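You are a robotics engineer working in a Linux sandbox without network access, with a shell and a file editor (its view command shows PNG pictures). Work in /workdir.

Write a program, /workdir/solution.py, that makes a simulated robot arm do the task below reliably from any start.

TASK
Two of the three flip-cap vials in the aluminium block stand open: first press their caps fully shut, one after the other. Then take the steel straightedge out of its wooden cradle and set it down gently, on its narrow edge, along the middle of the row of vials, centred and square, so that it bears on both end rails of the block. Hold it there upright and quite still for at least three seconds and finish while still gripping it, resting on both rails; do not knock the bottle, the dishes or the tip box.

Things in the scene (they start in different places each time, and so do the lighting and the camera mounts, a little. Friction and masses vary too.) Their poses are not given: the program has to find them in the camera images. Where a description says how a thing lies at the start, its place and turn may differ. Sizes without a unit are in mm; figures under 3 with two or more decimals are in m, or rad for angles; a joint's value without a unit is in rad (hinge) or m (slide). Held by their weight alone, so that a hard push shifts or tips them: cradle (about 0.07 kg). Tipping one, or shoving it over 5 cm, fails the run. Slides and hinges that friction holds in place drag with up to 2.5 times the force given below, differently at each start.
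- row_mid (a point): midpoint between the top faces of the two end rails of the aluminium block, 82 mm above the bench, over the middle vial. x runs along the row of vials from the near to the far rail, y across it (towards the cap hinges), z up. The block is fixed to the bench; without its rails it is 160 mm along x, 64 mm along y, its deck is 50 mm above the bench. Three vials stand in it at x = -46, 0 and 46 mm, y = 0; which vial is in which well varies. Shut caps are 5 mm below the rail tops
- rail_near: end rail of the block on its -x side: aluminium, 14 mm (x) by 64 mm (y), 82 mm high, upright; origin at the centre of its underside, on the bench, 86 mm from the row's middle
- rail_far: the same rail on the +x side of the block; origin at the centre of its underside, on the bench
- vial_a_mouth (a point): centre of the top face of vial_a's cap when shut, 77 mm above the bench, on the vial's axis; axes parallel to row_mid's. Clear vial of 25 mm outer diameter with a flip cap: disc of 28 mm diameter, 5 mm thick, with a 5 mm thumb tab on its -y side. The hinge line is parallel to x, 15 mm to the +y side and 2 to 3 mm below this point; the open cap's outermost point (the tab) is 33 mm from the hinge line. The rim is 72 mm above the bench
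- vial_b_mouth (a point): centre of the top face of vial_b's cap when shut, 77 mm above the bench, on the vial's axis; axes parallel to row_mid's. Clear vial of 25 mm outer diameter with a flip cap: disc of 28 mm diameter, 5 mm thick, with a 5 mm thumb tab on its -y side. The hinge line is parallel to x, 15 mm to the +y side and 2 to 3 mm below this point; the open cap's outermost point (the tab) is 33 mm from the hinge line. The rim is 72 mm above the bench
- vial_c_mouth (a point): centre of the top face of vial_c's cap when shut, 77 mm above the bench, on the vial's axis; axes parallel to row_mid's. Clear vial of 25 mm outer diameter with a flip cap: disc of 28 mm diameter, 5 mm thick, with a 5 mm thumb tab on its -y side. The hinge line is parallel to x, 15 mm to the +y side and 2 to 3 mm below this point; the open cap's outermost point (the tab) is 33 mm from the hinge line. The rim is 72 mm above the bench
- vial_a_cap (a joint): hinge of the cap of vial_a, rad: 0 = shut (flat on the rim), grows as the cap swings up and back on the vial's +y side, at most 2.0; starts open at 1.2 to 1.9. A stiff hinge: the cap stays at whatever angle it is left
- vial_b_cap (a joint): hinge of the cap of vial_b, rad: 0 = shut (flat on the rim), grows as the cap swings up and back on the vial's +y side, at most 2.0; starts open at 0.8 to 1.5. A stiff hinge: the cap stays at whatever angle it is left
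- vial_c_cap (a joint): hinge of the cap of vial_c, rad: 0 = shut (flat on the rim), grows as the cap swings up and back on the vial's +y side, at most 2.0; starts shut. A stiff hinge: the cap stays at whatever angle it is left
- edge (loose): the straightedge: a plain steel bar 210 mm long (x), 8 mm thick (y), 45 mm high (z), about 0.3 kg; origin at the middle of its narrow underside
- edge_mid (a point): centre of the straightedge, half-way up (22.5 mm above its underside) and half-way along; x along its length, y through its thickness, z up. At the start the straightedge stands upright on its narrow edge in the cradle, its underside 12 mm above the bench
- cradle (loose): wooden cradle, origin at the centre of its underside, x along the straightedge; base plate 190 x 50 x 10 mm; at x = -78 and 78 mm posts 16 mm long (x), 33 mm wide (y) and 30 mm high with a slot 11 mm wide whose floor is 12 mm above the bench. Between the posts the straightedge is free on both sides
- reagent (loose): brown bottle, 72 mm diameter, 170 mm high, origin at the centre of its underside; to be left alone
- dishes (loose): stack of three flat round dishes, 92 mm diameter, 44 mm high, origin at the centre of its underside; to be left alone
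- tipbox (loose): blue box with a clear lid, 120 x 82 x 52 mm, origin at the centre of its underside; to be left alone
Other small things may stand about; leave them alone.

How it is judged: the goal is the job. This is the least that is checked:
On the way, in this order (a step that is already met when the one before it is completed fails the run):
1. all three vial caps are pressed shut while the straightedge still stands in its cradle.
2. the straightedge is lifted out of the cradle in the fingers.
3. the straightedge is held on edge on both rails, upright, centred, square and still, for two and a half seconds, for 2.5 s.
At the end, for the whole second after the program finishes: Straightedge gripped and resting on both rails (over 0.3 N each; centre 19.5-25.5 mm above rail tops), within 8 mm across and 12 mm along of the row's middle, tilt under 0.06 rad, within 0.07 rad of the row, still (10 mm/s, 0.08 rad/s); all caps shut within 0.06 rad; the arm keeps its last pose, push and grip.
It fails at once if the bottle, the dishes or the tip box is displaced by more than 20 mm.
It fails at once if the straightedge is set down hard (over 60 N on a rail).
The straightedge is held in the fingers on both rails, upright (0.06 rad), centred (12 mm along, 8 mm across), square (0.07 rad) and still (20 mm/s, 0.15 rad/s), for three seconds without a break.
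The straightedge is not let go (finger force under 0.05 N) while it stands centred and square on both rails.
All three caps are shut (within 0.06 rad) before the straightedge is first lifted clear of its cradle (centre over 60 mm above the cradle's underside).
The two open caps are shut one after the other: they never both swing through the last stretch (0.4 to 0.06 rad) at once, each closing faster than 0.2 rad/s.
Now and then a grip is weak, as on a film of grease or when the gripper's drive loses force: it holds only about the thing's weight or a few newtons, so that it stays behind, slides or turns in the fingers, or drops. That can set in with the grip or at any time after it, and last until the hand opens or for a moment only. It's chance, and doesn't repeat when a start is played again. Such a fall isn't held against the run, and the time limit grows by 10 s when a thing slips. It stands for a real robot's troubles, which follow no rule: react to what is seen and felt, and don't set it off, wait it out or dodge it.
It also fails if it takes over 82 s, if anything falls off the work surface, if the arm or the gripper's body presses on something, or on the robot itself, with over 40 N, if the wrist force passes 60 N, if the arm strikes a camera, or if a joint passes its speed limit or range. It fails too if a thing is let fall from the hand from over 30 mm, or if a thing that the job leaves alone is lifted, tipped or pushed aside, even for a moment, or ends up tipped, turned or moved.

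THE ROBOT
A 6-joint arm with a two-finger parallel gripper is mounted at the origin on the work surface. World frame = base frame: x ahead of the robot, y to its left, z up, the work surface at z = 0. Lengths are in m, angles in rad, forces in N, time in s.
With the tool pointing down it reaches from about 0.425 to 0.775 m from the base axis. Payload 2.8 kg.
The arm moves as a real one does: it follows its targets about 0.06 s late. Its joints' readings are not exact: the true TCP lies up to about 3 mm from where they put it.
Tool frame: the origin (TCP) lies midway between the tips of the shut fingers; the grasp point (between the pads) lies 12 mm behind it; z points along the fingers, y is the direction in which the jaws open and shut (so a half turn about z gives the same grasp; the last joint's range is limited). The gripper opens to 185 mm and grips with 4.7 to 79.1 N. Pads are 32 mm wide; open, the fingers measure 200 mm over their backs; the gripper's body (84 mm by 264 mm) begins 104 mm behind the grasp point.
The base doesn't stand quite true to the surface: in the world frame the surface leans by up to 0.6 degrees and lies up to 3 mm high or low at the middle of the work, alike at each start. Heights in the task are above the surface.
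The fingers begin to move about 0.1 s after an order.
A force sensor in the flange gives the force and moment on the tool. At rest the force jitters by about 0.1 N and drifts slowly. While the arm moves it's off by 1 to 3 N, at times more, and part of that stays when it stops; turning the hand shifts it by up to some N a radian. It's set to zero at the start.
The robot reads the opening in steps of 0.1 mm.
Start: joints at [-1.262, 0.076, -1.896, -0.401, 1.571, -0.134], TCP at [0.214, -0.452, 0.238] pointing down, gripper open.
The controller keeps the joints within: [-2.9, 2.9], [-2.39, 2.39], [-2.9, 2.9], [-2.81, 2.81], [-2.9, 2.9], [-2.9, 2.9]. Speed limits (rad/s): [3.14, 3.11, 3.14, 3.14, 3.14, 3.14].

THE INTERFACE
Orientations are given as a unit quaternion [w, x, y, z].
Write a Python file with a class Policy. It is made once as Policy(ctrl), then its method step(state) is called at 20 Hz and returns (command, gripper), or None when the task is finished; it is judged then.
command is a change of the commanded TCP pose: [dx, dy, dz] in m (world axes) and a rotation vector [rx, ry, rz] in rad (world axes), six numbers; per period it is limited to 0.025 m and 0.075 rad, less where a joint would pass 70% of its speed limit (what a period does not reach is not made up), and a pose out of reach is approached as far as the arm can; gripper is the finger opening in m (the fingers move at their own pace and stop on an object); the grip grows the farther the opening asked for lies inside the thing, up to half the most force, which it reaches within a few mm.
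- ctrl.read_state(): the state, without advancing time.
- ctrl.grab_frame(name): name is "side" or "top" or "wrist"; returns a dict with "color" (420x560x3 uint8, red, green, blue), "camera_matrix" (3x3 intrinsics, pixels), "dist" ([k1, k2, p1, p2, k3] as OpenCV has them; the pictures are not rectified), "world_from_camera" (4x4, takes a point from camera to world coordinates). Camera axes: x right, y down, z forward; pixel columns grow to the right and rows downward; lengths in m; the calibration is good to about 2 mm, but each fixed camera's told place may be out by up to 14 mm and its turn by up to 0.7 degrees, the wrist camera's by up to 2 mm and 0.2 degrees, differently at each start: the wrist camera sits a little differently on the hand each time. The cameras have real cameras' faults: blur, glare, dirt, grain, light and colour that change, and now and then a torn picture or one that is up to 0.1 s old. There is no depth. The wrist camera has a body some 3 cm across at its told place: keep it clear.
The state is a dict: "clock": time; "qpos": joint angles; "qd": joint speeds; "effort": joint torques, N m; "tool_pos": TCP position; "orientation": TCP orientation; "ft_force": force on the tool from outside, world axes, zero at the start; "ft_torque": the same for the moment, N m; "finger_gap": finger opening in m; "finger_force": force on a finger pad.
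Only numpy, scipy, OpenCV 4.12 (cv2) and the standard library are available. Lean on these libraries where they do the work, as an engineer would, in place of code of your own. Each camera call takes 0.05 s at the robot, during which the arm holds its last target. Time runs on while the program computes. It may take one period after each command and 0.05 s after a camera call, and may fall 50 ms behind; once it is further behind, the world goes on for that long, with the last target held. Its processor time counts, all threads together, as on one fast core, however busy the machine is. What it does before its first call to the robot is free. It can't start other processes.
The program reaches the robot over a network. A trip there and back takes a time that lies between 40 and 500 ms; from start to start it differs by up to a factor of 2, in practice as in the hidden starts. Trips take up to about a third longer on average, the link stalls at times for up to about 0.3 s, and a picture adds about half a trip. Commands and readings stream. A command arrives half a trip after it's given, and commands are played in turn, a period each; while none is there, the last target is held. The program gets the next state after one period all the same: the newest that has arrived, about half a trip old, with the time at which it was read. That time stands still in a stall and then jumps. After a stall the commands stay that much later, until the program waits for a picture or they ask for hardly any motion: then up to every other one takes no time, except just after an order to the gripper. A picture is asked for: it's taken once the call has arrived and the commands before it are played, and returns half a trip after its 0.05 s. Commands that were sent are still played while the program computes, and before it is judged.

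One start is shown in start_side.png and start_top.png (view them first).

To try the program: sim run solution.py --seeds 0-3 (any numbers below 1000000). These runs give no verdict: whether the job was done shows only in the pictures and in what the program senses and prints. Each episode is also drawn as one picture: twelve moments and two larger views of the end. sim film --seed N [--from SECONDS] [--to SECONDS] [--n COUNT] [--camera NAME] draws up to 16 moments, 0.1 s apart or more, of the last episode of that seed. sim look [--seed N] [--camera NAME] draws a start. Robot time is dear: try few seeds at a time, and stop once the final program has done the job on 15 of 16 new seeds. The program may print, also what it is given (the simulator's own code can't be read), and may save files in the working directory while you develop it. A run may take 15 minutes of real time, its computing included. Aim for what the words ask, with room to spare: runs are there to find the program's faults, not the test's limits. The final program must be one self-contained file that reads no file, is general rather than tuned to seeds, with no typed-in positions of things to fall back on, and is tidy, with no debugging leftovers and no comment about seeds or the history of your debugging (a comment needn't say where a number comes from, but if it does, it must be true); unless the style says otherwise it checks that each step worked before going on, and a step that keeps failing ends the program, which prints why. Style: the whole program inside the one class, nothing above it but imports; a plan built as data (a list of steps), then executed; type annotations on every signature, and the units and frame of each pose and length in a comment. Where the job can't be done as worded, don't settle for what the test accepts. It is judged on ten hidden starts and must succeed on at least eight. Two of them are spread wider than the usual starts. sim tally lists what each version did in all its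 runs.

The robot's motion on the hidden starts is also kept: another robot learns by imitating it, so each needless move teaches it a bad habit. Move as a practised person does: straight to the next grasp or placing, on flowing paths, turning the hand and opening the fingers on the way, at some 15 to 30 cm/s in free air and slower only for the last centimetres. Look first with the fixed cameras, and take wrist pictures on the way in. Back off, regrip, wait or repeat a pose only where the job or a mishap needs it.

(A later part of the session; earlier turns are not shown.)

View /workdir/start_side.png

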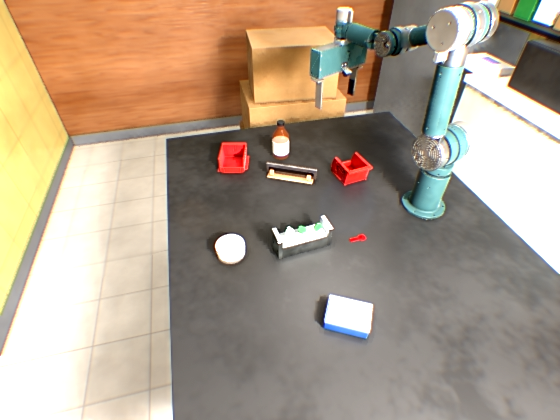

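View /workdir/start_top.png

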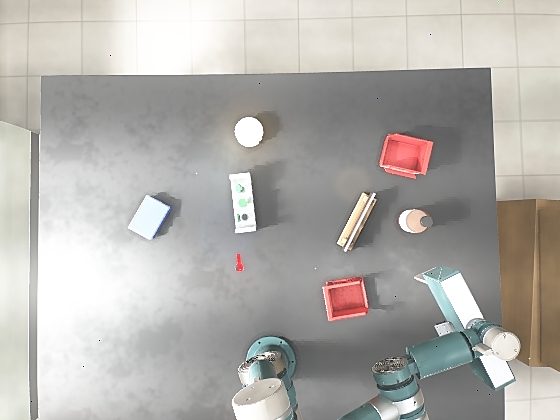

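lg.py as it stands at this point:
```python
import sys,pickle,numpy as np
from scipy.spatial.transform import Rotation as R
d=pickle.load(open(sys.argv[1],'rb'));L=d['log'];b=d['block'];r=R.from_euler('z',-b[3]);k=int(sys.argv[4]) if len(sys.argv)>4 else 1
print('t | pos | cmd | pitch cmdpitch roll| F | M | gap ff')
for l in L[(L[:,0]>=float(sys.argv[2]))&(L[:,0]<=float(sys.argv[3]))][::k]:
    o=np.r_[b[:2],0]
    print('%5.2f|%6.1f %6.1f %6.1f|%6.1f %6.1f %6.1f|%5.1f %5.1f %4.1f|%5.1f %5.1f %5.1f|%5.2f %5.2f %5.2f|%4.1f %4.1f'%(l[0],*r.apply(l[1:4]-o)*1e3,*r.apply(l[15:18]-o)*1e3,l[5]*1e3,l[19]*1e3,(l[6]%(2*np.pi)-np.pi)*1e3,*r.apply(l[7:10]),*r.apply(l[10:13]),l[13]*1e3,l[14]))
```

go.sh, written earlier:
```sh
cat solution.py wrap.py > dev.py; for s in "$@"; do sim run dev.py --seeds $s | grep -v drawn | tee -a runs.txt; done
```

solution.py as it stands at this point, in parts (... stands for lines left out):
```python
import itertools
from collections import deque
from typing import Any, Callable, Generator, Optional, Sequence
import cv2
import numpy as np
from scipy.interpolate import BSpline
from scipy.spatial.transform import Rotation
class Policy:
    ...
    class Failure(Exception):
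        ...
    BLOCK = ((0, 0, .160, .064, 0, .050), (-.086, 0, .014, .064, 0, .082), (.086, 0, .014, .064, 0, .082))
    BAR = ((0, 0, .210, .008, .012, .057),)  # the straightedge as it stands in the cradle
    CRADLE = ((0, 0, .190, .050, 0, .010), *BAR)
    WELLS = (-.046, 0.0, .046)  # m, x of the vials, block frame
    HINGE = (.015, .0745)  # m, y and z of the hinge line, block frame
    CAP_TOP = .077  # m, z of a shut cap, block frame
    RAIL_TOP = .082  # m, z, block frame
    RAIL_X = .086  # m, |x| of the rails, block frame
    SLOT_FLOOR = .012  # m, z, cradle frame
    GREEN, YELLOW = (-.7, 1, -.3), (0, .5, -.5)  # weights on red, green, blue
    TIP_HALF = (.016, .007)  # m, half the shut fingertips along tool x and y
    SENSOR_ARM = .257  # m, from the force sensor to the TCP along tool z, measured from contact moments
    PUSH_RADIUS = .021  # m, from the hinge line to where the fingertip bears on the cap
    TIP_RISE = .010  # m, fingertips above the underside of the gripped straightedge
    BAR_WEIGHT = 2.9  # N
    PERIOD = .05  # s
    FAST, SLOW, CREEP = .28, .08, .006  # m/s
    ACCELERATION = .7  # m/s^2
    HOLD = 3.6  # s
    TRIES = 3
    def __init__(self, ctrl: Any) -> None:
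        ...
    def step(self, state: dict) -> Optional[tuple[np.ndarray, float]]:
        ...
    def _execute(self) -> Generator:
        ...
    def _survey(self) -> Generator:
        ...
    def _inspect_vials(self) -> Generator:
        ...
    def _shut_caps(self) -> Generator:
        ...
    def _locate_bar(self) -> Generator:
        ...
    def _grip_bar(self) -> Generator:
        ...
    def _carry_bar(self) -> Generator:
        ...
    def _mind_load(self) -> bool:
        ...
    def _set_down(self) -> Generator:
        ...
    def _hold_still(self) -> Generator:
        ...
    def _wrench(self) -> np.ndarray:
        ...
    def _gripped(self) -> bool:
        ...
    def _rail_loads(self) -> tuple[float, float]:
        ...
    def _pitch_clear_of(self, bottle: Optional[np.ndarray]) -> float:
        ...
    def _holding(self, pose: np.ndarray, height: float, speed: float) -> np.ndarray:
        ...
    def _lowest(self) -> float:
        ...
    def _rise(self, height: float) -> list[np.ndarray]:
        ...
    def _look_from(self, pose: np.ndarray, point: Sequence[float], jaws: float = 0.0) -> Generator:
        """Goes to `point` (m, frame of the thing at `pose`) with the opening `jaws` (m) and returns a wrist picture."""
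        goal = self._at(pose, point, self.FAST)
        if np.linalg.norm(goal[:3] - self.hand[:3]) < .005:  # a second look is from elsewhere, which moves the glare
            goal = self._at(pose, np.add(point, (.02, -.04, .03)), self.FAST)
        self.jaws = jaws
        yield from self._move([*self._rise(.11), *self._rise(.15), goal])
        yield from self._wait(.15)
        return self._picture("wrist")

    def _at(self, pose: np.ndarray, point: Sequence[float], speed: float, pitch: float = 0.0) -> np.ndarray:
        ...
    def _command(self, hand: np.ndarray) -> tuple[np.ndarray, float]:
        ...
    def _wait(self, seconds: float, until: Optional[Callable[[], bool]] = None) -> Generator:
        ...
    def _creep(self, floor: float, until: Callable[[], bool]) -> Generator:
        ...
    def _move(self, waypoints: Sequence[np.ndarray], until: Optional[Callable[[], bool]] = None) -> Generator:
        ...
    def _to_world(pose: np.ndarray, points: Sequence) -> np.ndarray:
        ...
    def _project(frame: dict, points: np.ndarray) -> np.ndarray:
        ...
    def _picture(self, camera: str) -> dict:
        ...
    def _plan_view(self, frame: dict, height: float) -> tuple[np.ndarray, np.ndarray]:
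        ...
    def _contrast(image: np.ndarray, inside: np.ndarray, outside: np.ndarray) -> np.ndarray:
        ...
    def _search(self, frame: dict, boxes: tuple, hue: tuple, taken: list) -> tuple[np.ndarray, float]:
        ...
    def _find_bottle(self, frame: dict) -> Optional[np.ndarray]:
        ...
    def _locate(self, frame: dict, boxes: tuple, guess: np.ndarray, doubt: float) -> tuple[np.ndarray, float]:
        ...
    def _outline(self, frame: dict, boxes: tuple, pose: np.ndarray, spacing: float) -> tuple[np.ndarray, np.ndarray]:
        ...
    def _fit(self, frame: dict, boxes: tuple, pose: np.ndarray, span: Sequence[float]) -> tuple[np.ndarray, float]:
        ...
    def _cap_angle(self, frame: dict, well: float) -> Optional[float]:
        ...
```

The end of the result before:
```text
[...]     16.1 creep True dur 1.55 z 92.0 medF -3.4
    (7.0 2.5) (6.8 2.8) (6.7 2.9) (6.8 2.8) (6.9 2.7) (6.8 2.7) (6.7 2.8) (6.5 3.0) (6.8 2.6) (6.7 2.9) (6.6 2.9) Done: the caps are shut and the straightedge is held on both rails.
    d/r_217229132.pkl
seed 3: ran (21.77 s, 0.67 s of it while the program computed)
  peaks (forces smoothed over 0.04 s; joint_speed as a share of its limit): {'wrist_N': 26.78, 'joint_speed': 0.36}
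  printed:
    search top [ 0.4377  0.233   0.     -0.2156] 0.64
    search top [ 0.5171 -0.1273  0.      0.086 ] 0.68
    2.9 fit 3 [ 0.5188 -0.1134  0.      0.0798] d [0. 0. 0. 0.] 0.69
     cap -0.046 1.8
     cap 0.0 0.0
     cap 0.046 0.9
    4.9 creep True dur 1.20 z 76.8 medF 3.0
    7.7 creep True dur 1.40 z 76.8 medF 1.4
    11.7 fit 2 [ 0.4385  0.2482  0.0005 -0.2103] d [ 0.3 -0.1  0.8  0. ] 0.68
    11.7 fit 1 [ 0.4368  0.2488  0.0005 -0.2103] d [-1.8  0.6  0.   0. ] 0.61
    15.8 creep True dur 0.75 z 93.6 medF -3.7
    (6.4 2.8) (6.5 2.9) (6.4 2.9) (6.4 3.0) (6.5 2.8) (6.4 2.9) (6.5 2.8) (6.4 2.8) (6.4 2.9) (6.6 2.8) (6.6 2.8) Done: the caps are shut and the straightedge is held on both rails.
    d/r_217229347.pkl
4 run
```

```bash
cd /workdir; ls -t pics | head -5; cp $(ls -t pics/film_*_2.png | head -1) a.png; p=$(sim film --seed 1 --from 4 --to 11.5 --n 16 --camera wrist | awk '{print $2}'); cp $p b.png; python3 lg.py d/r_217228983.pkl 12.6 17.4; python3 lg.py d/r_217230783.pkl 4.6 9 2
```

View /workdir/a.png

View /workdir/b.png

```text
film_13_3.png
film_13_2.png
film_13_1.png
film_13_0.png
part_0_0.png
t | pos | cmd | pitch cmdpitch roll| F | M | gap ff
12.60| 233.1  286.5  109.6| 230.6  287.9   63.3| -8.2   0.0  0.3|  5.9   7.0   1.9| 0.05 -0.04  0.14|26.0  0.0
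12.65| 232.8  286.8   95.3| 230.6  287.9   52.5| -7.2   0.0  0.2|  6.1   6.3   1.6| 0.05 -0.05  0.14|26.0  0.0
12.70| 232.2  287.1   80.5| 230.6  287.9   43.4| -5.0   0.0 -0.1|  5.3   6.5   1.8| 0.05 -0.05  0.14|26.0  0.0
12.75| 231.5  287.2   66.4| 230.6  287.9   35.8| -2.2   0.0 -0.4|  4.4   5.8  -0.0| 0.04 -0.04  0.14|26.0  0.0
12.80| 230.8  287.3   54.1| 230.6  287.9   29.7|  0.1   0.0 -0.7|  5.8   6.1  -1.1| 0.05 -0.05  0.14|26.0  0.0
12.85| 230.5  287.4   44.1| 230.6  287.9   25.3|  1.3   0.0 -0.8|  6.0   6.7  -1.1| 0.05 -0.03  0.14|26.0  0.0
12.90| 230.5  287.4   36.2| 230.6  287.9   22.7|  1.4   0.0 -0.8|  7.2   6.1  -0.8| 0.05 -0.04  0.14|26.0  0.0
12.95| 230.6  287.3   30.0| 230.6  287.9   21.8|  1.2   0.0 -0.8|  6.1   6.4  -0.1| 0.05 -0.05  0.14|26.0  0.0
13.00| 230.7  287.3   25.5| 230.6  287.9   21.8|  0.7   0.0 -0.7|  5.4   5.6  -0.3| 0.04 -0.06  0.14|26.0  0.0
13.05| 230.6  287.3   22.7| 230.6  287.9   21.8|  0.5   0.0 -0.7|  5.6   6.8  -0.7| 0.04 -0.05  0.15|26.0  0.0
13.10| 230.5  287.4   21.7| 230.6  287.9   21.8|  0.2   0.0 -0.7|  5.7   6.6  -0.8| 0.05 -0.03  0.15|26.0  0.0
13.15| 230.8  287.3   21.9| 230.6  287.9   21.8| -0.9   0.0 -0.5|  5.6   6.5   0.5| 0.05 -0.05  0.14|26.0  0.0
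13.20| 230.9  287.3   22.0| 230.6  287.9   21.8| -1.4   0.0 -0.5|  5.5   6.3   0.5| 0.05 -0.05  0.14|26.0  0.0
13.25| 230.8  287.3   21.9| 230.6  287.9   21.8| -1.3   0.0 -0.5|  5.9   6.5   0.4| 0.05 -0.04  0.14|21.9  0.0
13.30| 230.7  287.3   21.8| 230.6  287.9   21.8| -1.0   0.0 -0.5|  5.8   6.7   0.5| 0.05 -0.04  0.14|14.4  0.0
13.35| 230.5  287.2   21.7| 230.6  287.9   21.8| -0.9   0.0 -0.8|  6.9   8.8   0.6| 0.38 -0.17  0.24| 7.9 19.7
13.40| 230.5  287.3   21.7| 230.6  287.9   22.7| -1.0   0.0 -0.9|  5.8   6.8   1.7| 0.23 -0.05  0.13| 7.9 39.5
13.45| 230.5  287.3   21.7| 230.6  287.9   25.3| -1.1   0.0 -0.9|  6.0   6.5   1.8| 0.15 -0.08  0.14| 7.9 39.5
13.50| 230.5  287.3   21.7| 230.6  287.9   29.7| -1.0   0.0 -0.9|  6.4   6.5  -0.7| 0.07 -0.18  0.14| 7.9 39.5
13.55| 230.4  287.3   22.1| 230.6  287.9   35.8| -1.3   0.0 -0.9|  5.7   6.6  -4.3| 0.06 -0.01  0.14| 7.9 39.5
13.60| 230.0  287.3   23.8| 230.6  287.9   43.6| -0.7   0.0 -1.0|  5.9   5.9  -4.3| 0.02 -0.09  0.14| 7.9 39.5
13.65| 228.8  287.6   26.8| 230.6  287.9   52.4|  2.6   0.0 -1.3|  6.6   6.0  -5.2| 0.03 -0.06  0.14| 7.9 39.5
13.70| 227.3  287.8   31.7| 230.6  287.9   61.7|  6.0   0.0 -1.7|  5.2   6.2  -6.2| 0.06  0.00  0.14| 7.9 39.5
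13.75| 226.4  288.0   38.7| 230.6  287.9   71.4|  7.9   0.0 -1.9|  5.9   5.8  -4.8| 0.07  0.03  0.14| 7.9 39.5
13.80| 226.5  288.0   47.7| 230.6  287.9   80.6|  7.3   0.0 -1.9|  5.4   5.3  -4.5| 0.05 -0.02  0.13| 7.9 39.5
13.85| 227.0  287.9   57.8| 230.6  287.9   88.0|  5.6   0.0 -1.7|  6.5   6.5  -4.9| 0.05 -0.06  0.14| 7.9 39.5
13.90| 227.8  287.7   68.0| 229.9  287.1   94.2|  3.0   0.0 -1.4|  6.5   6.1  -2.1| 0.06 -0.09  0.15| 7.9 39.5
13.95| 228.3  287.7   77.2| 228.2  284.9  100.2|  1.4   0.0 -1.2|  5.4   7.0  -2.9| 0.06 -0.05  0.14| 7.9 39.5
14.00| 228.5  287.6   85.4| 225.2  281.1  106.1|  0.6   0.0 -1.1|  5.7   6.0  -2.6| 0.04 -0.04  0.14| 7.9 39.5
14.05| 228.5  287.6   92.5| 220.7  275.5  111.9| -0.7   0.0 -1.0|  6.4   5.5  -1.8| 0.03 -0.13  0.14| 7.9 39.5
14.10| 227.3  287.4   98.4| 214.7  268.1  117.4| -0.5   0.0 -0.9|  6.4   8.3  -3.0| 0.25 -0.11  0.14| 7.9 39.5
14.15| 225.8  285.1  104.8| 207.5  259.1  122.3| -1.5   0.0 -0.8|  7.4   8.1  -3.7| 0.31 -0.12  0.14| 7.9 39.5
14.20| 223.6  280.2  112.1| 199.9  249.5  126.3| -5.5   0.0 -0.5|  7.9   8.1  -1.4| 0.28 -0.25  0.14| 7.9 39.5
14.25| 219.0  273.3  118.5| 191.9  239.6  129.7| -7.8   0.0 -0.4|  6.7   7.6  -0.8| 0.24 -0.21  0.14| 7.9 39.5
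14.30| 212.4  264.7  123.9| 183.8  229.5  132.6| -8.3   0.0 -0.6|  6.8   7.5  -2.6| 0.18 -0.11  0.14| 7.9 39.5
14.35| 204.5  255.0  128.3| 175.5  219.2  135.0| -7.7   0.0 -0.9|  6.2   7.2  -1.8| 0.10 -0.10  0.15| 7.9 39.5
14.40| 195.8  244.9  131.5| 167.2  208.7  137.1| -5.3   0.0 -1.1|  6.4   7.5  -1.7| 0.07 -0.06  0.15| 7.9 39.5
14.45| 186.7  234.7  133.8| 158.8  198.2  138.9| -2.0   0.0 -1.1|  5.1   8.8  -3.8| 0.08  0.03  0.15| 7.9 39.5
14.50| 178.0  224.4  136.0| 150.3  187.7  140.4| -0.7   0.0 -1.1|  5.8   8.7  -4.7| 0.08 -0.03  0.14| 7.9 39.5
14.55| 169.7  213.8  138.1| 141.8  177.0  141.8| -0.5   0.0 -1.1|  5.7   7.9  -3.3| 0.07 -0.04  0.15| 7.9 39.5
14.60| 161.3  203.2  139.9| 133.3  166.4  142.9| -0.5   0.0 -1.1|  6.7   7.4  -3.7| 0.06 -0.04  0.16| 7.9 39.5
14.65| 152.9  192.6  141.5| 124.7  155.7  143.9| -0.4   0.0 -1.1|  5.9   6.7  -3.1| 0.06 -0.04  0.15| 7.9 39.5
14.70| 144.4  181.9  142.9| 116.1  145.0  144.7| -0.3   0.0 -1.1|  6.5   6.9  -3.3| 0.07 -0.04  0.15| 7.9 39.5
14.75| 135.9  171.2  144.1| 107.6  134.3  145.4| -0.2   0.0 -1.1|  6.3   7.1  -3.8| 0.07 -0.04  0.16| 7.9 39.5
14.80| 127.3  160.5  145.0|  99.0  123.6  146.1| -0.1   0.0 -1.1|  6.4   7.0  -3.2| 0.06 -0.04  0.16| 7.9 39.5
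14.85| 118.8  149.7  145.9|  90.4  112.9  146.6| -0.0   0.0 -1.1|  5.9   7.7  -1.8| 0.06 -0.04  0.15| 7.9 39.5
14.90| 110.2  139.0  146.6|  81.9  102.3  147.0|  0.1   0.0 -1.1|  5.9   6.8  -3.0| 0.06 -0.04  0.16| 7.9 39.5
14.95| 101.6  128.2  147.2|  73.4   91.7  147.4|  0.2   0.0 -1.0|  4.9   7.2  -3.9| 0.06 -0.03  0.15| 7.9 39.5
15.00|  93.1  117.5  147.8|  65.0   81.1  147.6|  0.3   0.0 -1.0|  6.0   6.8  -2.1| 0.06 -0.03  0.15| 7.9 39.5
15.05|  84.6  106.8  148.3|  56.6   70.7  147.6|  0.3   0.0 -1.0|  6.0   8.1  -2.8| 0.05 -0.03  0.16| 7.9 39.5
15.10|  76.1   96.1  148.6|  48.4   60.4  147.4|  0.3   0.0 -1.0|  4.8   7.2  -2.7| 0.05 -0.03  0.16| 7.9 39.5
15.15|  67.7   85.5  148.9|  40.2   50.2  147.0|  0.3   0.0 -1.0|  5.2   7.3  -3.4| 0.05 -0.03  0.16| 7.9 39.5
15.20|  59.4   75.0  149.0|  32.2   40.3  146.3|  0.3   0.0 -1.0|  5.0   7.4  -4.5| 0.05 -0.02  0.16| 7.9 39.5
15.25|  51.1   64.6  148.9|  24.5   30.6  145.2|  0.2   0.0 -1.1|  5.5   8.1  -3.5| 0.05 -0.02  0.16| 7.9 39.5
15.30|  43.0   54.3  148.6|  17.4   21.7  143.7|  0.2   0.0 -1.1|  5.6   8.9  -3.8| 0.04 -0.02  0.16| 7.9 39.5
15.35|  35.1   44.2  148.1|  11.4   14.2  141.8|  0.1   0.0 -1.2|  6.0   7.2  -2.8| 0.03 -0.02  0.16| 7.9 39.5
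15.40|  27.3   34.4  147.2|   6.6    8.2  139.4| -0.0   0.0 -1.4|  5.8   7.4  -2.4|-0.01  0.01  0.16| 7.9 39.5
15.45|  20.0   25.1  146.0|   3.0    3.8  136.6| -0.2   0.0 -1.6|  4.0   7.3  -3.6|-0.07  0.08  0.16| 7.9 39.5
15.50|  13.6   16.9  145.1|   0.9    1.1  133.5| -1.3   0.0 -2.6|  4.9   7.0  -3.8|-0.08  0.12  0.16| 7.9 39.5
15.55|   8.7   10.0  144.2|   0.0    0.1  130.2| -3.2   0.0 -4.4|  4.0   7.5  -2.3|-0.11  0.11  0.16| 7.9 39.5
15.60|   5.0    4.7  142.4|   0.0    0.0  126.1| -4.5   0.0 -5.8|  3.8   6.9  -2.5|-0.11  0.13  0.16| 7.9 39.5
15.65|   2.5    1.2  139.5|   0.0    0.0  120.1| -5.0   0.0 -6.3|  4.3   7.2  -2.6|-0.13  0.10  0.17| 7.9 39.5
15.70|   1.1   -0.4  135.6|   0.0    0.0  113.5| -4.4   0.0 -5.8|  3.9   6.9  -3.1|-0.06  0.09  0.15| 7.9 39.5
15.75|   0.8   -0.8  131.0|   0.0    0.0  107.8| -3.9   0.0 -5.3|  5.3   8.8  -3.2| 0.02  0.02  0.17| 7.9 20.6
15.80|   1.0   -0.7  125.4|   0.0    0.0  102.9| -4.4   0.0 -4.9|  5.8   8.2  -2.8| 0.06 -0.05  0.16| 7.9 19.3
15.85|   0.9   -0.6  118.8|   0.0    0.0   98.7| -4.0   0.0 -4.4|  5.6   8.2  -2.2| 0.02 -0.06  0.16| 7.9 19.3
15.90|   0.4   -0.2  111.8|   0.0    0.0   95.9| -2.1   0.0 -2.7|  5.7   8.3  -4.6| 0.06 -0.02  0.17| 7.9 19.3
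15.95|  -0.0    0.3  105.7|   0.0    0.0   94.8| -0.5   0.0 -1.0|  5.5   8.0  -3.8| 0.07 -0.02  0.17| 7.9 19.3
16.00|  -0.2    0.5  100.8|   0.0    0.0   94.8|  0.3   0.0 -0.3|  5.6   7.5  -3.7| 0.05 -0.05  0.16| 7.9 19.3
16.05|  -0.3    0.6   97.2|   0.0    0.0   94.6|  0.8   0.0  0.2|  5.5   8.3  -4.5| 0.04 -0.06  0.16| 7.9 19.3
16.10|  -0.3    0.8   95.1|   0.0    0.0   94.3|  1.0   0.0  1.1|  5.4   8.2  -4.4| 0.08 -0.05  0.16| 7.9 19.3
16.15|  -0.2    0.7   94.8|   0.0    0.0   94.0|  0.4   0.0  0.9|  5.8   8.3  -3.8| 0.06 -0.04  0.15| 7.9 19.3
16.20|   0.2    0.4   95.2|   0.0    0.0   93.7| -0.7   0.0 -0.0|  5.2   8.6  -3.1| 0.06 -0.03  0.16| 7.9 19.3
16.25|   0.4    0.3   95.4|   0.0    0.0   93.4| -1.6   0.0 -0.7|  5.4   8.6  -3.2| 0.07 -0.03  0.17| 7.9 19.3
16.30|   0.7    0.1   95.6|   0.0    0.0   93.2| -2.5   0.0 -1.4|  5.8   9.0  -3.2| 0.09 -0.05  0.16| 7.9 19.3
16.35|   0.8   -0.3   95.8|   0.0    0.0   93.1| -3.3   0.0 -2.1|  5.3   8.4  -2.9| 0.05 -0.03  0.16| 7.9 19.3
16.40|   0.8   -0.6   95.7|   0.0    0.0   93.0| -3.6   0.0 -2.4|  5.5   8.2  -3.0| 0.05 -0.03  0.16| 7.9 19.3
16.45|   0.7   -0.7   95.3|   0.0    0.0   92.8| -3.4   0.0 -2.2|  5.8   8.3  -3.0| 0.04 -0.05  0.16| 7.9 19.3
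16.50|   0.4   -0.6   94.7|   0.0    0.0   92.6| -2.8   0.0 -1.5|  5.4   8.4  -3.3| 0.06 -0.02  0.17| 7.9 19.3
16.55|   0.1   -0.5   94.3|   0.0    0.0   92.3| -2.3   0.0 -1.1|  5.3   8.8  -3.3| 0.06 -0.03  0.16| 7.9 19.3
16.60|   0.0   -0.5   94.0|   0.0    0.0   92.0| -2.1   0.0 -0.9|  5.5   8.6  -3.1| 0.06 -0.03  0.17| 7.9 19.3
16.65|   0.0   -0.6   93.7|   0.0    0.0   91.7| -2.1   0.0 -0.9|  5.7   8.7  -2.4| 0.09  0.01  0.16| 7.9 19.3
16.70|   0.1   -0.7   93.6|   0.0    0.0   91.7| -2.4   0.0 -1.3|  4.0   9.7   2.3| 0.31  0.52  0.13| 7.9 19.2
16.75|   0.3   -1.0   93.6|   0.0    0.0   91.7| -3.1   0.0 -1.9|  4.5   9.5   2.9| 0.25  0.46  0.16| 7.9 19.3
16.80|   0.5   -1.2   93.6|   0.0    0.0   91.7| -3.6   0.0 -2.4|  4.2   9.5   5.0| 0.33  0.57  0.17| 7.9 19.3
16.85|   0.5   -1.2   93.6|   0.0    0.0   91.7| -3.8   0.0 -2.6|  4.0   9.8   6.0| 0.37  0.62  0.17| 7.9 19.3
16.90|   0.5   -1.2   93.6|   0.0    0.0   91.7| -3.8   0.0 -2.6|  4.2   9.7   5.9| 0.39  0.62  0.16| 7.9 19.3
16.95|   0.5   -1.2   93.6|   0.0    0.0   91.7| -3.8   0.0 -2.6|  3.8   9.7   6.0| 0.38  0.62  0.16| 7.9 19.3
17.00|   0.5   -1.2   93.6|   0.0    0.0   91.7| -3.8   0.0 -2.6|  4.1   9.8   6.1| 0.39  0.62  0.16| 7.9 19.3
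17.05|   0.5   -1.2   93.6|   0.0    0.0   91.7| -3.8   0.0 -2.6|  4.1   9.7   6.1| 0.39  0.62  0.16| 7.9 19.3
17.10|   0.5   -1.2   93.6|   0.0    0.0   91.7| -3.8   0.0 -2.6|  4.1   9.9   6.0| 0.38  0.63  0.16| 7.9 19.3
17.15|   0.5   -1.2   93.6|   0.0    0.0   91.7| -3.8   0.0 -2.6|  4.2   9.7   5.9| 0.39  0.61  0.16| 7.9 19.3
17.20|   0.5   -1.2   93.6|   0.0    0.0   91.7| -3.8   0.0 -2.6|  4.1   9.6   5.9| 0.38  0.63  0.17| 7.9 19.3
17.25|   0.6   -1.2   93.6|   0.0    0.0   91.7| -3.8   0.0 -2.6|  4.2   9.7   5.9| 0.39  0.62  0.16| 7.9 19.3
17.30|   0.5   -1.2   93.6|   0.0    0.0   91.7| -3.8   0.0 -2.6|  4.0  10.1   5.9| 0.39  0.61  0.17| 7.9 19.3
17.35|   0.5   -1.2   93.6|   0.0    0.0   91.7| -3.8   0.0 -2.6|  4.1   9.8   5.8| 0.39  0.62  0.16| 7.9 19.3
17.40|   0.5   -1.2   93.6|   0.0    0.0   91.7| -3.8   0.0 -2.6|  4.1   9.8   6.1| 0.38  0.62  0.16| 7.9 19.3
t | pos | cmd | pitch cmdpitch roll| F | M | gap ff
 4.63|  -1.3  -19.4  172.6|  -0.4   17.4  142.6|  1.2   0.0 -3.4| -5.1  -3.7  -0.5|-0.16  0.21  0.05| 0.4  0.0
 4.73|  -1.0    0.8  155.6|  -0.2   32.6  127.7|  1.1   0.0 -3.5| -4.6  -4.0   0.8|-0.10  0.18  0.04| 0.4  0.0
 4.83|  -0.9   19.7  138.2|  -0.0   41.6  116.5|  1.7   0.0 -4.2| -5.2  -3.4  -0.7|-0.05  0.18  0.04| 0.4  0.0
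 4.93|  -0.9   33.7  123.0|   0.0   43.7  109.1|  2.7   0.0 -5.4| -5.3  -2.0  -0.4|-0.03  0.18  0.04| 0.4  0.0
 5.03|  -0.9   41.5  112.3|   0.0   41.3   99.4|  2.7   0.0 -5.5| -5.0  -3.0  -1.0|-0.01  0.17  0.03| 0.4  0.0
 5.13|   1.1   44.9  108.1|   0.0   34.8   94.8| -2.9   0.0  1.2| -5.2  -4.0   0.2|-0.08  0.11  0.04| 0.4  0.0
 5.23|   0.7   43.9  102.0|   0.0   26.8   94.5| -6.4   0.0  5.4| -4.9  -3.1  -0.1|-0.01  0.19  0.03| 0.4  0.0
 5.33|  -1.4   35.1   94.2|   0.0   18.8   93.9| -0.9   0.0 -1.2| -5.7  -3.5  -1.5|-0.09  0.23  0.04| 0.4  0.0
 5.43|  -1.2   26.3   93.4|   0.0   11.4   91.2| -0.5   0.0 -1.4| -7.4  -1.3   0.7| 0.47  0.69  0.03| 0.4  1.2
 5.53|  -0.7   17.8   93.8|  -0.0    5.6   85.7| -1.4   0.0 -0.3| -6.6  -1.0  -0.8| 0.63  0.53  0.04| 0.4  1.2
 5.63|   0.1   10.4   91.7|  -0.0    2.3   80.4| -2.9   0.0  1.4| -8.7  -1.6   1.8| 0.43  0.83  0.02| 0.4  1.3
 5.73|   0.6    4.9   87.5|  -0.0    1.9   79.7| -4.4   0.0  3.0| -6.9  -1.9   2.8| 0.40  0.71  0.02| 0.4  1.2
 5.83|   0.6    1.5   82.8|  -0.0    1.9   79.6| -3.6   0.0  1.5| -5.8  -3.9   1.6|-0.08  0.33  0.04| 0.4  1.3
 5.93|   0.7    0.8   81.1|  -0.0    1.9   79.1| -2.7   0.0 -0.3| -6.7  -5.2   3.2|-0.60  0.56  0.03| 0.4  1.4
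 6.03|   0.8    0.9   80.8|  -0.0    1.9   78.5| -2.8   0.0 -0.4| -6.4  -5.2   3.4|-0.53  0.47  0.03| 0.4  1.4
 6.13|   0.9    1.0   80.1|  -0.0    1.9   78.0| -2.8   0.0 -0.4| -6.3  -5.7   3.3|-0.60  0.37  0.03| 0.4  1.4
 6.23|   1.0    1.1   79.4|  -0.0    1.9   77.4| -2.7   0.0 -0.5| -6.1  -6.0   3.4|-0.66  0.34  0.03| 0.4  1.5
 6.33|   1.1    1.2   78.9|  -0.0    1.9   76.8| -2.8   0.0 -0.4| -6.4  -5.8   3.4|-0.65  0.45  0.04| 0.4  1.5
 6.43|   1.3    1.4   78.4|  -0.0    1.9   76.2| -3.0   0.0 -0.1| -6.8  -5.9   3.4|-0.66  0.50  0.03| 0.4  1.5
 6.53|   1.4    1.6   78.0|  -0.0    1.9   75.7| -3.3   0.0  0.2| -6.9  -6.1   3.6|-0.67  0.54  0.03| 0.4  1.5
 6.63|   1.4    1.5   77.3|  -0.0    1.9   75.2| -3.3   0.0  0.0| -5.3  -6.3   3.6|-0.79  0.11  0.05| 0.4  1.6
 6.73|   1.3    1.4   76.8|  -0.0    1.9   74.6| -3.3   0.0 -0.1| -4.3  -6.0   3.5|-0.73 -0.07  0.04| 0.4  1.5
 6.83|   1.3    1.3   76.1|  -0.0    1.9   74.0| -3.2   0.0 -0.2| -4.4  -6.2   3.4|-0.77 -0.15  0.05| 0.4  1.6
 6.93|   1.2    1.2   75.5|  -0.0    1.9   73.4| -3.0   0.0 -0.4| -4.1  -5.7   3.5|-0.67 -0.19  0.06| 0.4  1.5
 7.03|   1.2    1.2   74.9|  -0.0    1.9   72.8| -3.0   0.0 -0.4| -5.2  -8.2   7.4|-1.23  0.23  0.05| 0.4  3.8
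 7.13|   1.3    1.2   74.8|  -0.0    1.9   72.8| -3.4   0.0 -0.0|-10.6 -14.2  15.8|-2.75  1.47  0.07| 0.4  7.9
 7.23|   1.3    1.3   74.7|   0.0    2.0   76.3| -3.8   0.0  0.4|-13.0 -17.1  20.9|-3.53  2.09  0.09| 0.4 10.4
 7.33|   1.3    1.3   74.7|   0.5    2.2   86.8| -3.8   0.0  0.4|-13.1 -17.2  20.7|-3.56  2.11  0.08| 0.4 10.4
 7.43|  -0.2   -0.1   75.0|   3.4    3.7  103.8|  0.6   0.0 -3.9| -5.5  -3.9  -0.7|-0.13  0.17  0.04| 0.4  0.0
 7.53|  -2.2   -2.3   81.9|  10.1    7.1  117.5|  8.4   0.0 -12.4| -6.2  -3.8  -2.3|-0.15  0.23  0.04| 0.4  0.0
 7.63|   0.9    1.0   99.9|  19.5   11.9  123.8|  6.6   0.0 -10.4| -6.9  -4.4  -0.5|-0.14  0.28  0.04| 0.4  0.0
 7.73|   8.9    7.2  116.0|  32.8   18.7  124.7|  0.6   0.0 -4.0| -6.5  -3.2   1.6|-0.09  0.21  0.05| 0.4  0.0
 7.83|  19.2   13.1  123.9|  42.3   23.5  120.8| -2.4   0.0 -0.7| -6.4  -3.7   1.3|-0.14  0.25  0.04| 0.4  0.0
 7.93|  32.5   20.0  124.3|  45.9   25.4  112.7| -3.2   0.0  0.1| -5.8  -2.4   1.2|-0.08  0.14  0.04| 0.4  0.0
 8.03|  41.6   24.4  118.9|  46.0   24.8  100.5| -2.4   0.0 -0.8| -4.3  -3.4   0.8|-0.03  0.09  0.05| 0.4  0.0
 8.13|  44.6   25.2  109.6|  46.0   22.1   94.5| -0.3   0.0 -2.9| -5.1  -4.0   0.5|-0.09  0.14  0.04| 0.4  0.0
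 8.23|  45.8   25.2   99.7|  46.0   16.3   93.4| -2.4   0.0 -0.7| -5.3  -3.4   0.3|-0.07  0.17  0.04| 0.4  0.0
 8.33|  44.8   20.9   92.6|  46.0    9.2   89.8|  1.1   0.0 -4.3| -4.8  -4.2   0.9|-0.10  0.17  0.04| 0.4  0.0
 8.43|  45.2   14.9   90.6|  46.0    4.1   83.7|  1.4   0.0 -3.0| -5.9   0.5  -1.4| 1.08  0.29  0.05| 0.4  1.7
 8.53|  45.5    8.8   88.8|  46.0    2.0   79.9| -0.3   0.0  1.3| -6.8   1.0   0.5| 0.97  0.44  0.04| 0.4  1.6
 8.63|  45.9    4.0   84.9|  46.0    1.9   79.7| -2.2   0.0  3.1| -6.4  -1.0   1.0| 0.77  0.51  0.04| 0.4  1.5
 8.73|  46.0    2.0   82.3|  46.0    1.9   79.6| -2.1   0.0  2.9| -6.0  -0.5   1.6| 0.66  0.40  0.04| 0.4  1.4
 8.83|  46.0    1.8   81.6|  46.0    1.9   79.2| -1.7   0.0  2.1| -7.1  -2.8   3.1| 0.07  0.57  0.03| 0.4  1.6
 8.93|  46.1    1.5   81.0|  46.0    1.9   78.8| -1.5   0.0  0.8| -8.0  -3.9   3.4|-0.14  0.70  0.02| 0.4  1.7
```

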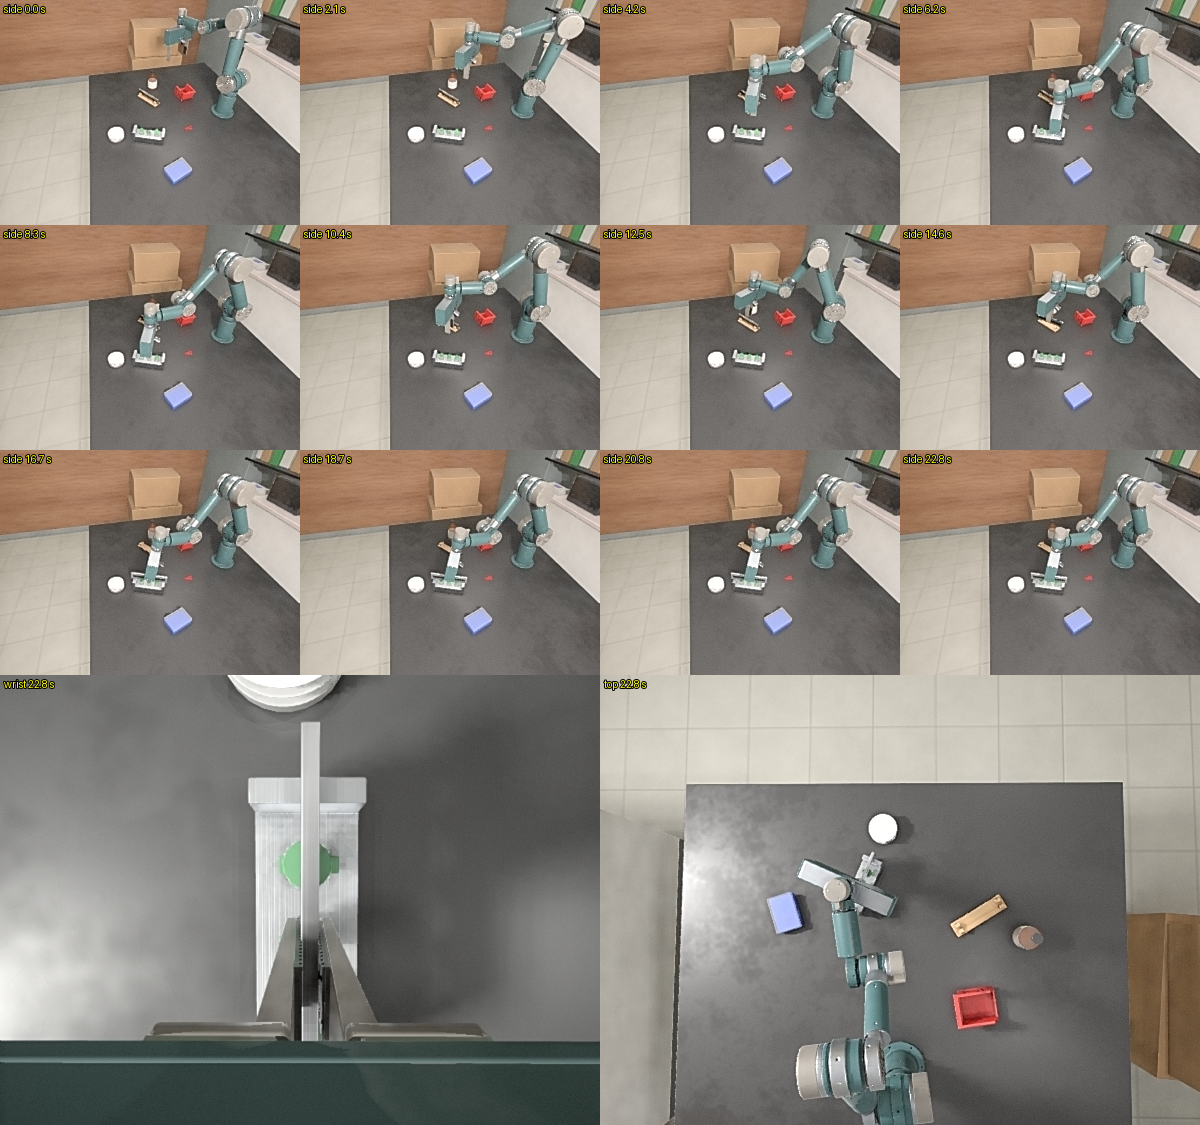

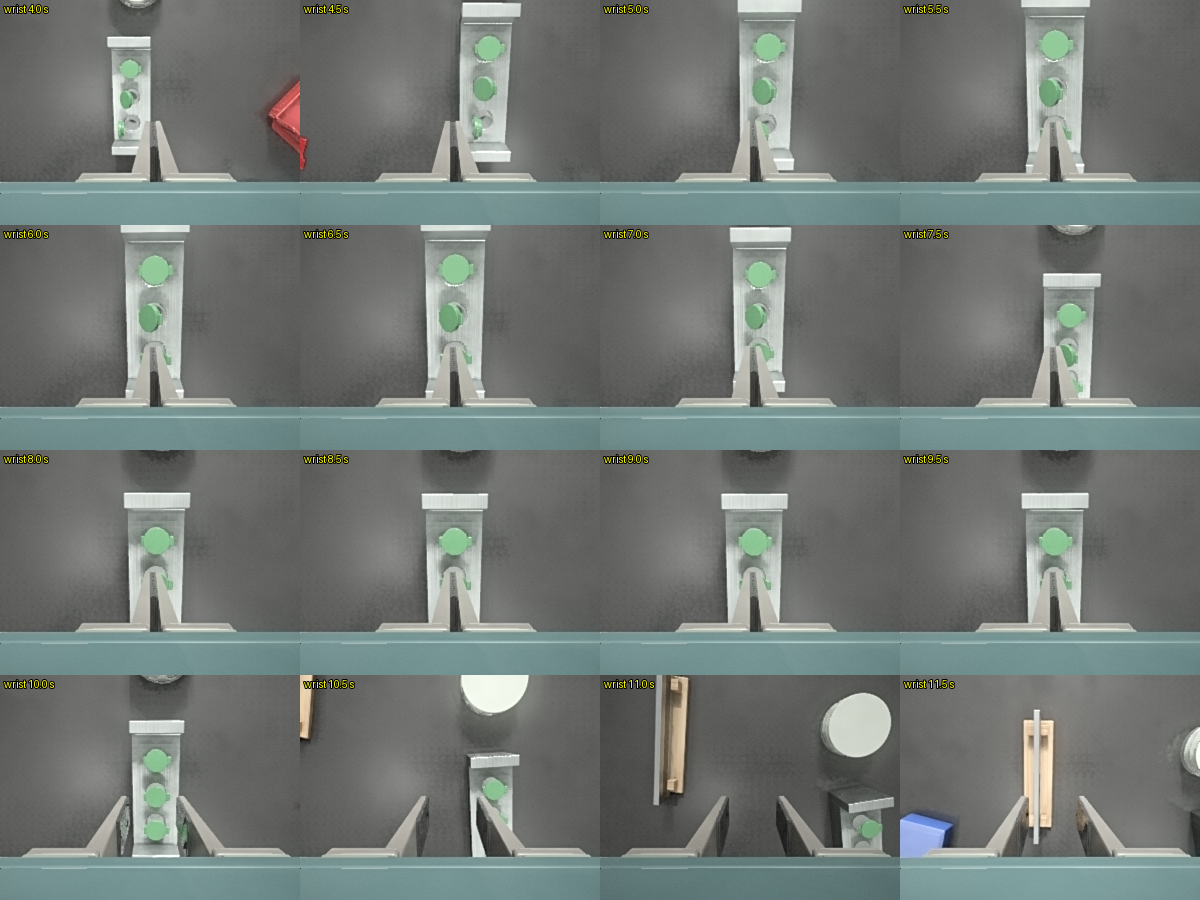

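```bash
cd /workdir; python3 - <<'E'
s=open('solution.py').read()
s=s.replace('''        self.jaws = jaws
        yield from self._move([*self._rise(.11), *self._rise(.15), goal])
''','''        if .005 < self.state["finger_gap"] < .02:  # whatever is still in the fingers is left where it stands
            self.jaws = jaws
            yield from self._wait(.3)
        for change, _ in self._move([*self._rise(.11), *self._rise(.15), goal]):
            if self.hand[2] > .095:
                self.jaws = jaws
            yield change, self.jaws
''')
open('solution.py','w').write(s)
E
sh go.sh 11 38 45 47 20 15; sim tally | tail -3
```

```text
seed 11: ran (23.63 s, 1.23 s of it while the program computed)
  peaks (forces smoothed over 0.04 s; joint_speed as a share of its limit): {'wrist_N': 22.5, 'joint_speed': 0.26}
  printed:
    search top [ 0.6191 -0.1046  0.     -0.3795] 0.52
    search top [ 0.605  -0.1055  0.     -0.3541] 0.32
    search side [ 0.6537 -0.1072  0.     -0.3923] 0.73
    search side [ 0.5409  0.2168  0.     -0.4509] 0.53
    4.2 fit 3 [ 0.5254  0.2226 -0.0028 -0.4727] d [ 0.   0.7 -2.8  0. ] 0.68
     cap -0.046 0.1
     cap 0.0 0.9
     cap 0.046 1.9000000000000001
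    6.0 creep True dur 0.86 z 77.8 medF 2.3
    8.5 creep True dur 0.90 z 77.9 medF 2.9
    11.7 fit 2 [ 0.6343 -0.1038 -0.0012 -0.3896] d [ 0.2 -0.1  0.8  0. ] 0.73
    11.7 fit 1 [ 0.6349 -0.1038 -0.0012 -0.3896] d [0.6 0.  0.  0. ] 0.69
    15.7 creep True dur 1.25 z 90.0 medF -2.0
    (6.2 2.0) (6.1 2.0) (6.0 2.0) (6.1 2.0) (8.2 5.0) (8.0 5.4) (8.2 5.3) (8.2 5.3) (8.3 5.2) (8.0 5.2) (8.1 5.3) (8.0 5.5) (8.0 5.4) (8.1 5.3) (8.0 5.3) Done: the caps are shut and the straightedge is held on both rails.
    d/r_217730690.pkl
1 run
seed 38: ran (27.54 s, 0.7 s of it while the program computed)
  peaks (forces smoothed over 0.04 s; joint_speed as a share of its limit): {'wrist_N': 23.42, 'joint_speed': 0.7}
  printed:
    search top [ 0.4924 -0.251   0.     -0.4253] 0.73
    search top [0.6239 0.065  0.     0.1341] 0.76
    bottle [ 0.43 -0.39  0.1 ] -0.45
    3.6 fit 3 [ 0.611   0.0583 -0.0019  0.1279] d [-0.4  0.3 -1.9 -3.1] 0.77
     cap -0.046 1.5
     cap 0.0 0.1
     cap 0.046 1.5
    5.5 creep True dur 0.85 z 77.7 medF 2.9
    8.1 creep True dur 0.90 z 77.6 medF 3.2
    11.6 fit 2 [ 0.478  -0.2592  0.0011 -0.4333] d [ 0.7 -0.3  2.4 -2.7] 0.68
    11.6 fit 1 [ 0.4787 -0.2595  0.0011 -0.4306] d [ 0.7 -0.3  0.   2.6] 0.59
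    16.2 creep True dur 5.75 z 103.9 medF -2.5
    (4.5 -0.2) (9.6 6.6) (9.7 6.6) (9.6 6.6) (9.6 6.7) (9.5 6.6) (9.8 6.6) (9.8 6.5) (9.7 6.5) (9.8 6.5) (9.5 6.8) (9.6 6.6) Done: the caps are shut and the straightedge is held on both rails.
    d/r_217753051.pkl
1 run
seed 45: ran (23.03 s, 0.71 s of it while the program computed)
  peaks (forces smoothed over 0.04 s; joint_speed as a share of its limit): {'wrist_N': 24.83, 'joint_speed': 0.3}
  printed:
    search top [ 0.4995 -0.2901  0.      0.2354] 0.62
    search top [0.5287 0.1491 0.     0.3089] 0.54
    bottle [ 0.45  -0.465  0.1  ] 0.0
    3.7 fit 3 [ 0.5167  0.1632 -0.0028  0.3057] d [-0.6  0.8 -2.8  0. ] 0.5
     cap -0.046 1.6
     cap 0.0 0.0
     cap 0.046 0.9
    5.8 creep True dur 0.84 z 78.2 medF 3.8
    8.2 creep True dur 0.85 z 78.0 medF 1.8
    11.9 fit 2 [ 0.4886 -0.2759 -0.0003  0.2354] d [0.5 0.1 1.6 0. ] 0.65
    11.9 fit 1 [ 0.4898 -0.2754 -0.0003  0.2354] d [1.2 0.6 0.  0. ] 0.63
    16.3 creep True dur 1.55 z 88.9 medF -2.2
    (6.9 2.2) (6.8 2.3) (6.9 2.2) (6.8 2.3) (6.8 2.2) (6.6 2.4) (6.9 2.2) (6.7 2.5) (6.9 2.2) (6.6 2.4) (6.7 2.5) Done: the caps are shut and the straightedge is held on both rails.
    d/r_217769243.pkl
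1 run
seed 47: ran (23.57 s, 0.65 s of it while the program computed)
  peaks (forces smoothed over 0.04 s; joint_speed as a share of its limit): {'wrist_N': 20.62, 'joint_speed': 0.32}
  printed:
    search top [ 0.5295 -0.2861  0.     -0.2151] 0.71
    search top [ 0.5951  0.2121  0.     -0.3945] 0.75
    bottle [ 0.455 -0.355  0.1  ] 0.3
    3.6 fit 3 [ 0.5852  0.2004 -0.0037 -0.4038] d [-0.   0.7 -3.7  0. ] 0.59
     cap -0.046 1.4000000000000001
     cap 0.0 0.0
     cap 0.046 1.7000000000000002
    5.5 creep True dur 0.75 z 78.7 medF 1.7
    8.0 creep True dur 0.85 z 78.9 medF 3.4
    11.8 fit 2 [ 0.5214 -0.2955 -0.0003 -0.2178] d [ 0.5 -0.1  1.6  0. ] 0.68
    11.8 fit 1 [ 0.5217 -0.2956 -0.0003 -0.2178] d [ 0.3 -0.1  0.   0. ] 0.58
    16.7 creep True dur 1.65 z 94.8 medF -4.6
    (7.5 4.3) (7.5 4.5) (7.5 4.4) (7.5 4.5) (7.5 4.5) (7.7 4.3) (7.5 4.3) (7.7 4.3) (7.6 4.4) (7.5 4.4) (7.6 4.4) Done: the caps are shut and the straightedge is held on both rails.
    d/r_217788691.pkl
1 run
seed 20: ran (22.68 s, 0.7 s of it while the program computed)
  peaks (forces smoothed over 0.04 s; joint_speed as a share of its limit): {'wrist_N': 24.34, 'joint_speed': 0.32}
  printed:
    search top [0.6587 0.1128 0.     0.3234] 0.67
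    search top [ 0.5045 -0.3211  0.      0.026 ] 0.72
    bottle [ 0.77  -0.055  0.1  ] 0.0
    2.7 fit 3 [ 0.5066 -0.3045  0.0028  0.0229] d [ 0.3 -0.6  2.8  0. ] 0.75
     cap -0.046 1.8
     cap 0.0 0.9
     cap 0.046 0.0
    4.8 creep True dur 1.56 z 75.2 medF 3.9
    7.8 creep True dur 1.64 z 75.2 medF 2.7
    12.3 fit 2 [ 0.6605  0.1251 -0.0014  0.318 ] d [-0.3 -0.1 -2.4  0. ] 0.74
    12.3 fit 1 [ 0.6608  0.1251 -0.0014  0.318 ] d [0.3 0.1 0.  0. ] 0.73
    16.8 creep True dur 0.70 z 94.4 medF -2.8
    (6.2 3.2) (6.2 3.1) (6.2 3.1) (6.1 3.1) (6.2 3.2) (6.3 3.1) (6.2 3.3) (6.2 3.1) (6.2 3.1) (6.2 3.2) (6.2 3.2) Done: the caps are shut and the straightedge is held on both rails.
    d/r_217807960.pkl
1 run
seed 15: ran (20.62 s, 0.72 s of it while the program computed)
  peaks (forces smoothed over 0.04 s; joint_speed as a share of its limit): {'wrist_N': 30.18, 'joint_speed': 0.38}
  printed:
    search top [ 0.5428 -0.074   0.      0.2587] 0.7
    search top [ 0.532   0.0818  0.     -0.4531] 0.75
    3.2 fit 3 [ 0.5318  0.0822 -0.0019 -0.4593] d [-0.1  0.4 -1.9  6.2] 0.67
     cap -0.046 1.0
     cap 0.0 1.1
     cap 0.046 0.0
    5.0 creep True dur 0.90 z 77.5 medF 3.8
    7.4 creep True dur 1.20 z 77.6 medF 4.3
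    10.6 fit 2 [ 0.5415 -0.0745  0.0002  0.248 ] d [0.  0.  1.6 0. ] 0.75
    10.6 fit 1 [ 0.5415 -0.0745  0.0002  0.248 ] d [0. 0. 0. 0.] 0.74
    14.2 creep True dur 1.20 z 90.6 medF -2.5
    (5.4 3.7) (5.2 3.8) (5.3 3.7) (5.3 3.9) (5.4 3.6) (5.3 3.8) (5.3 3.8) (5.3 3.6) (5.3 3.7) (5.1 3.9) (5.2 3.8) Done: the caps are shut and the straightedge is held on both rails.
    d/r_217824252.pkl
1 run
version 4, dev.py: 4 runs, on seeds 0-3; peak wrist force 28 N, highest fall 0 mm, largest shift of a thing to be left alone 2 mm
version 5, dev.py: 6 runs, on seeds 11,15,20,38,45,47; peak wrist force 30 N, highest fall 0 mm, largest shift of a thing to be left alone 3 mm
The program as it stands hasn't run.
```

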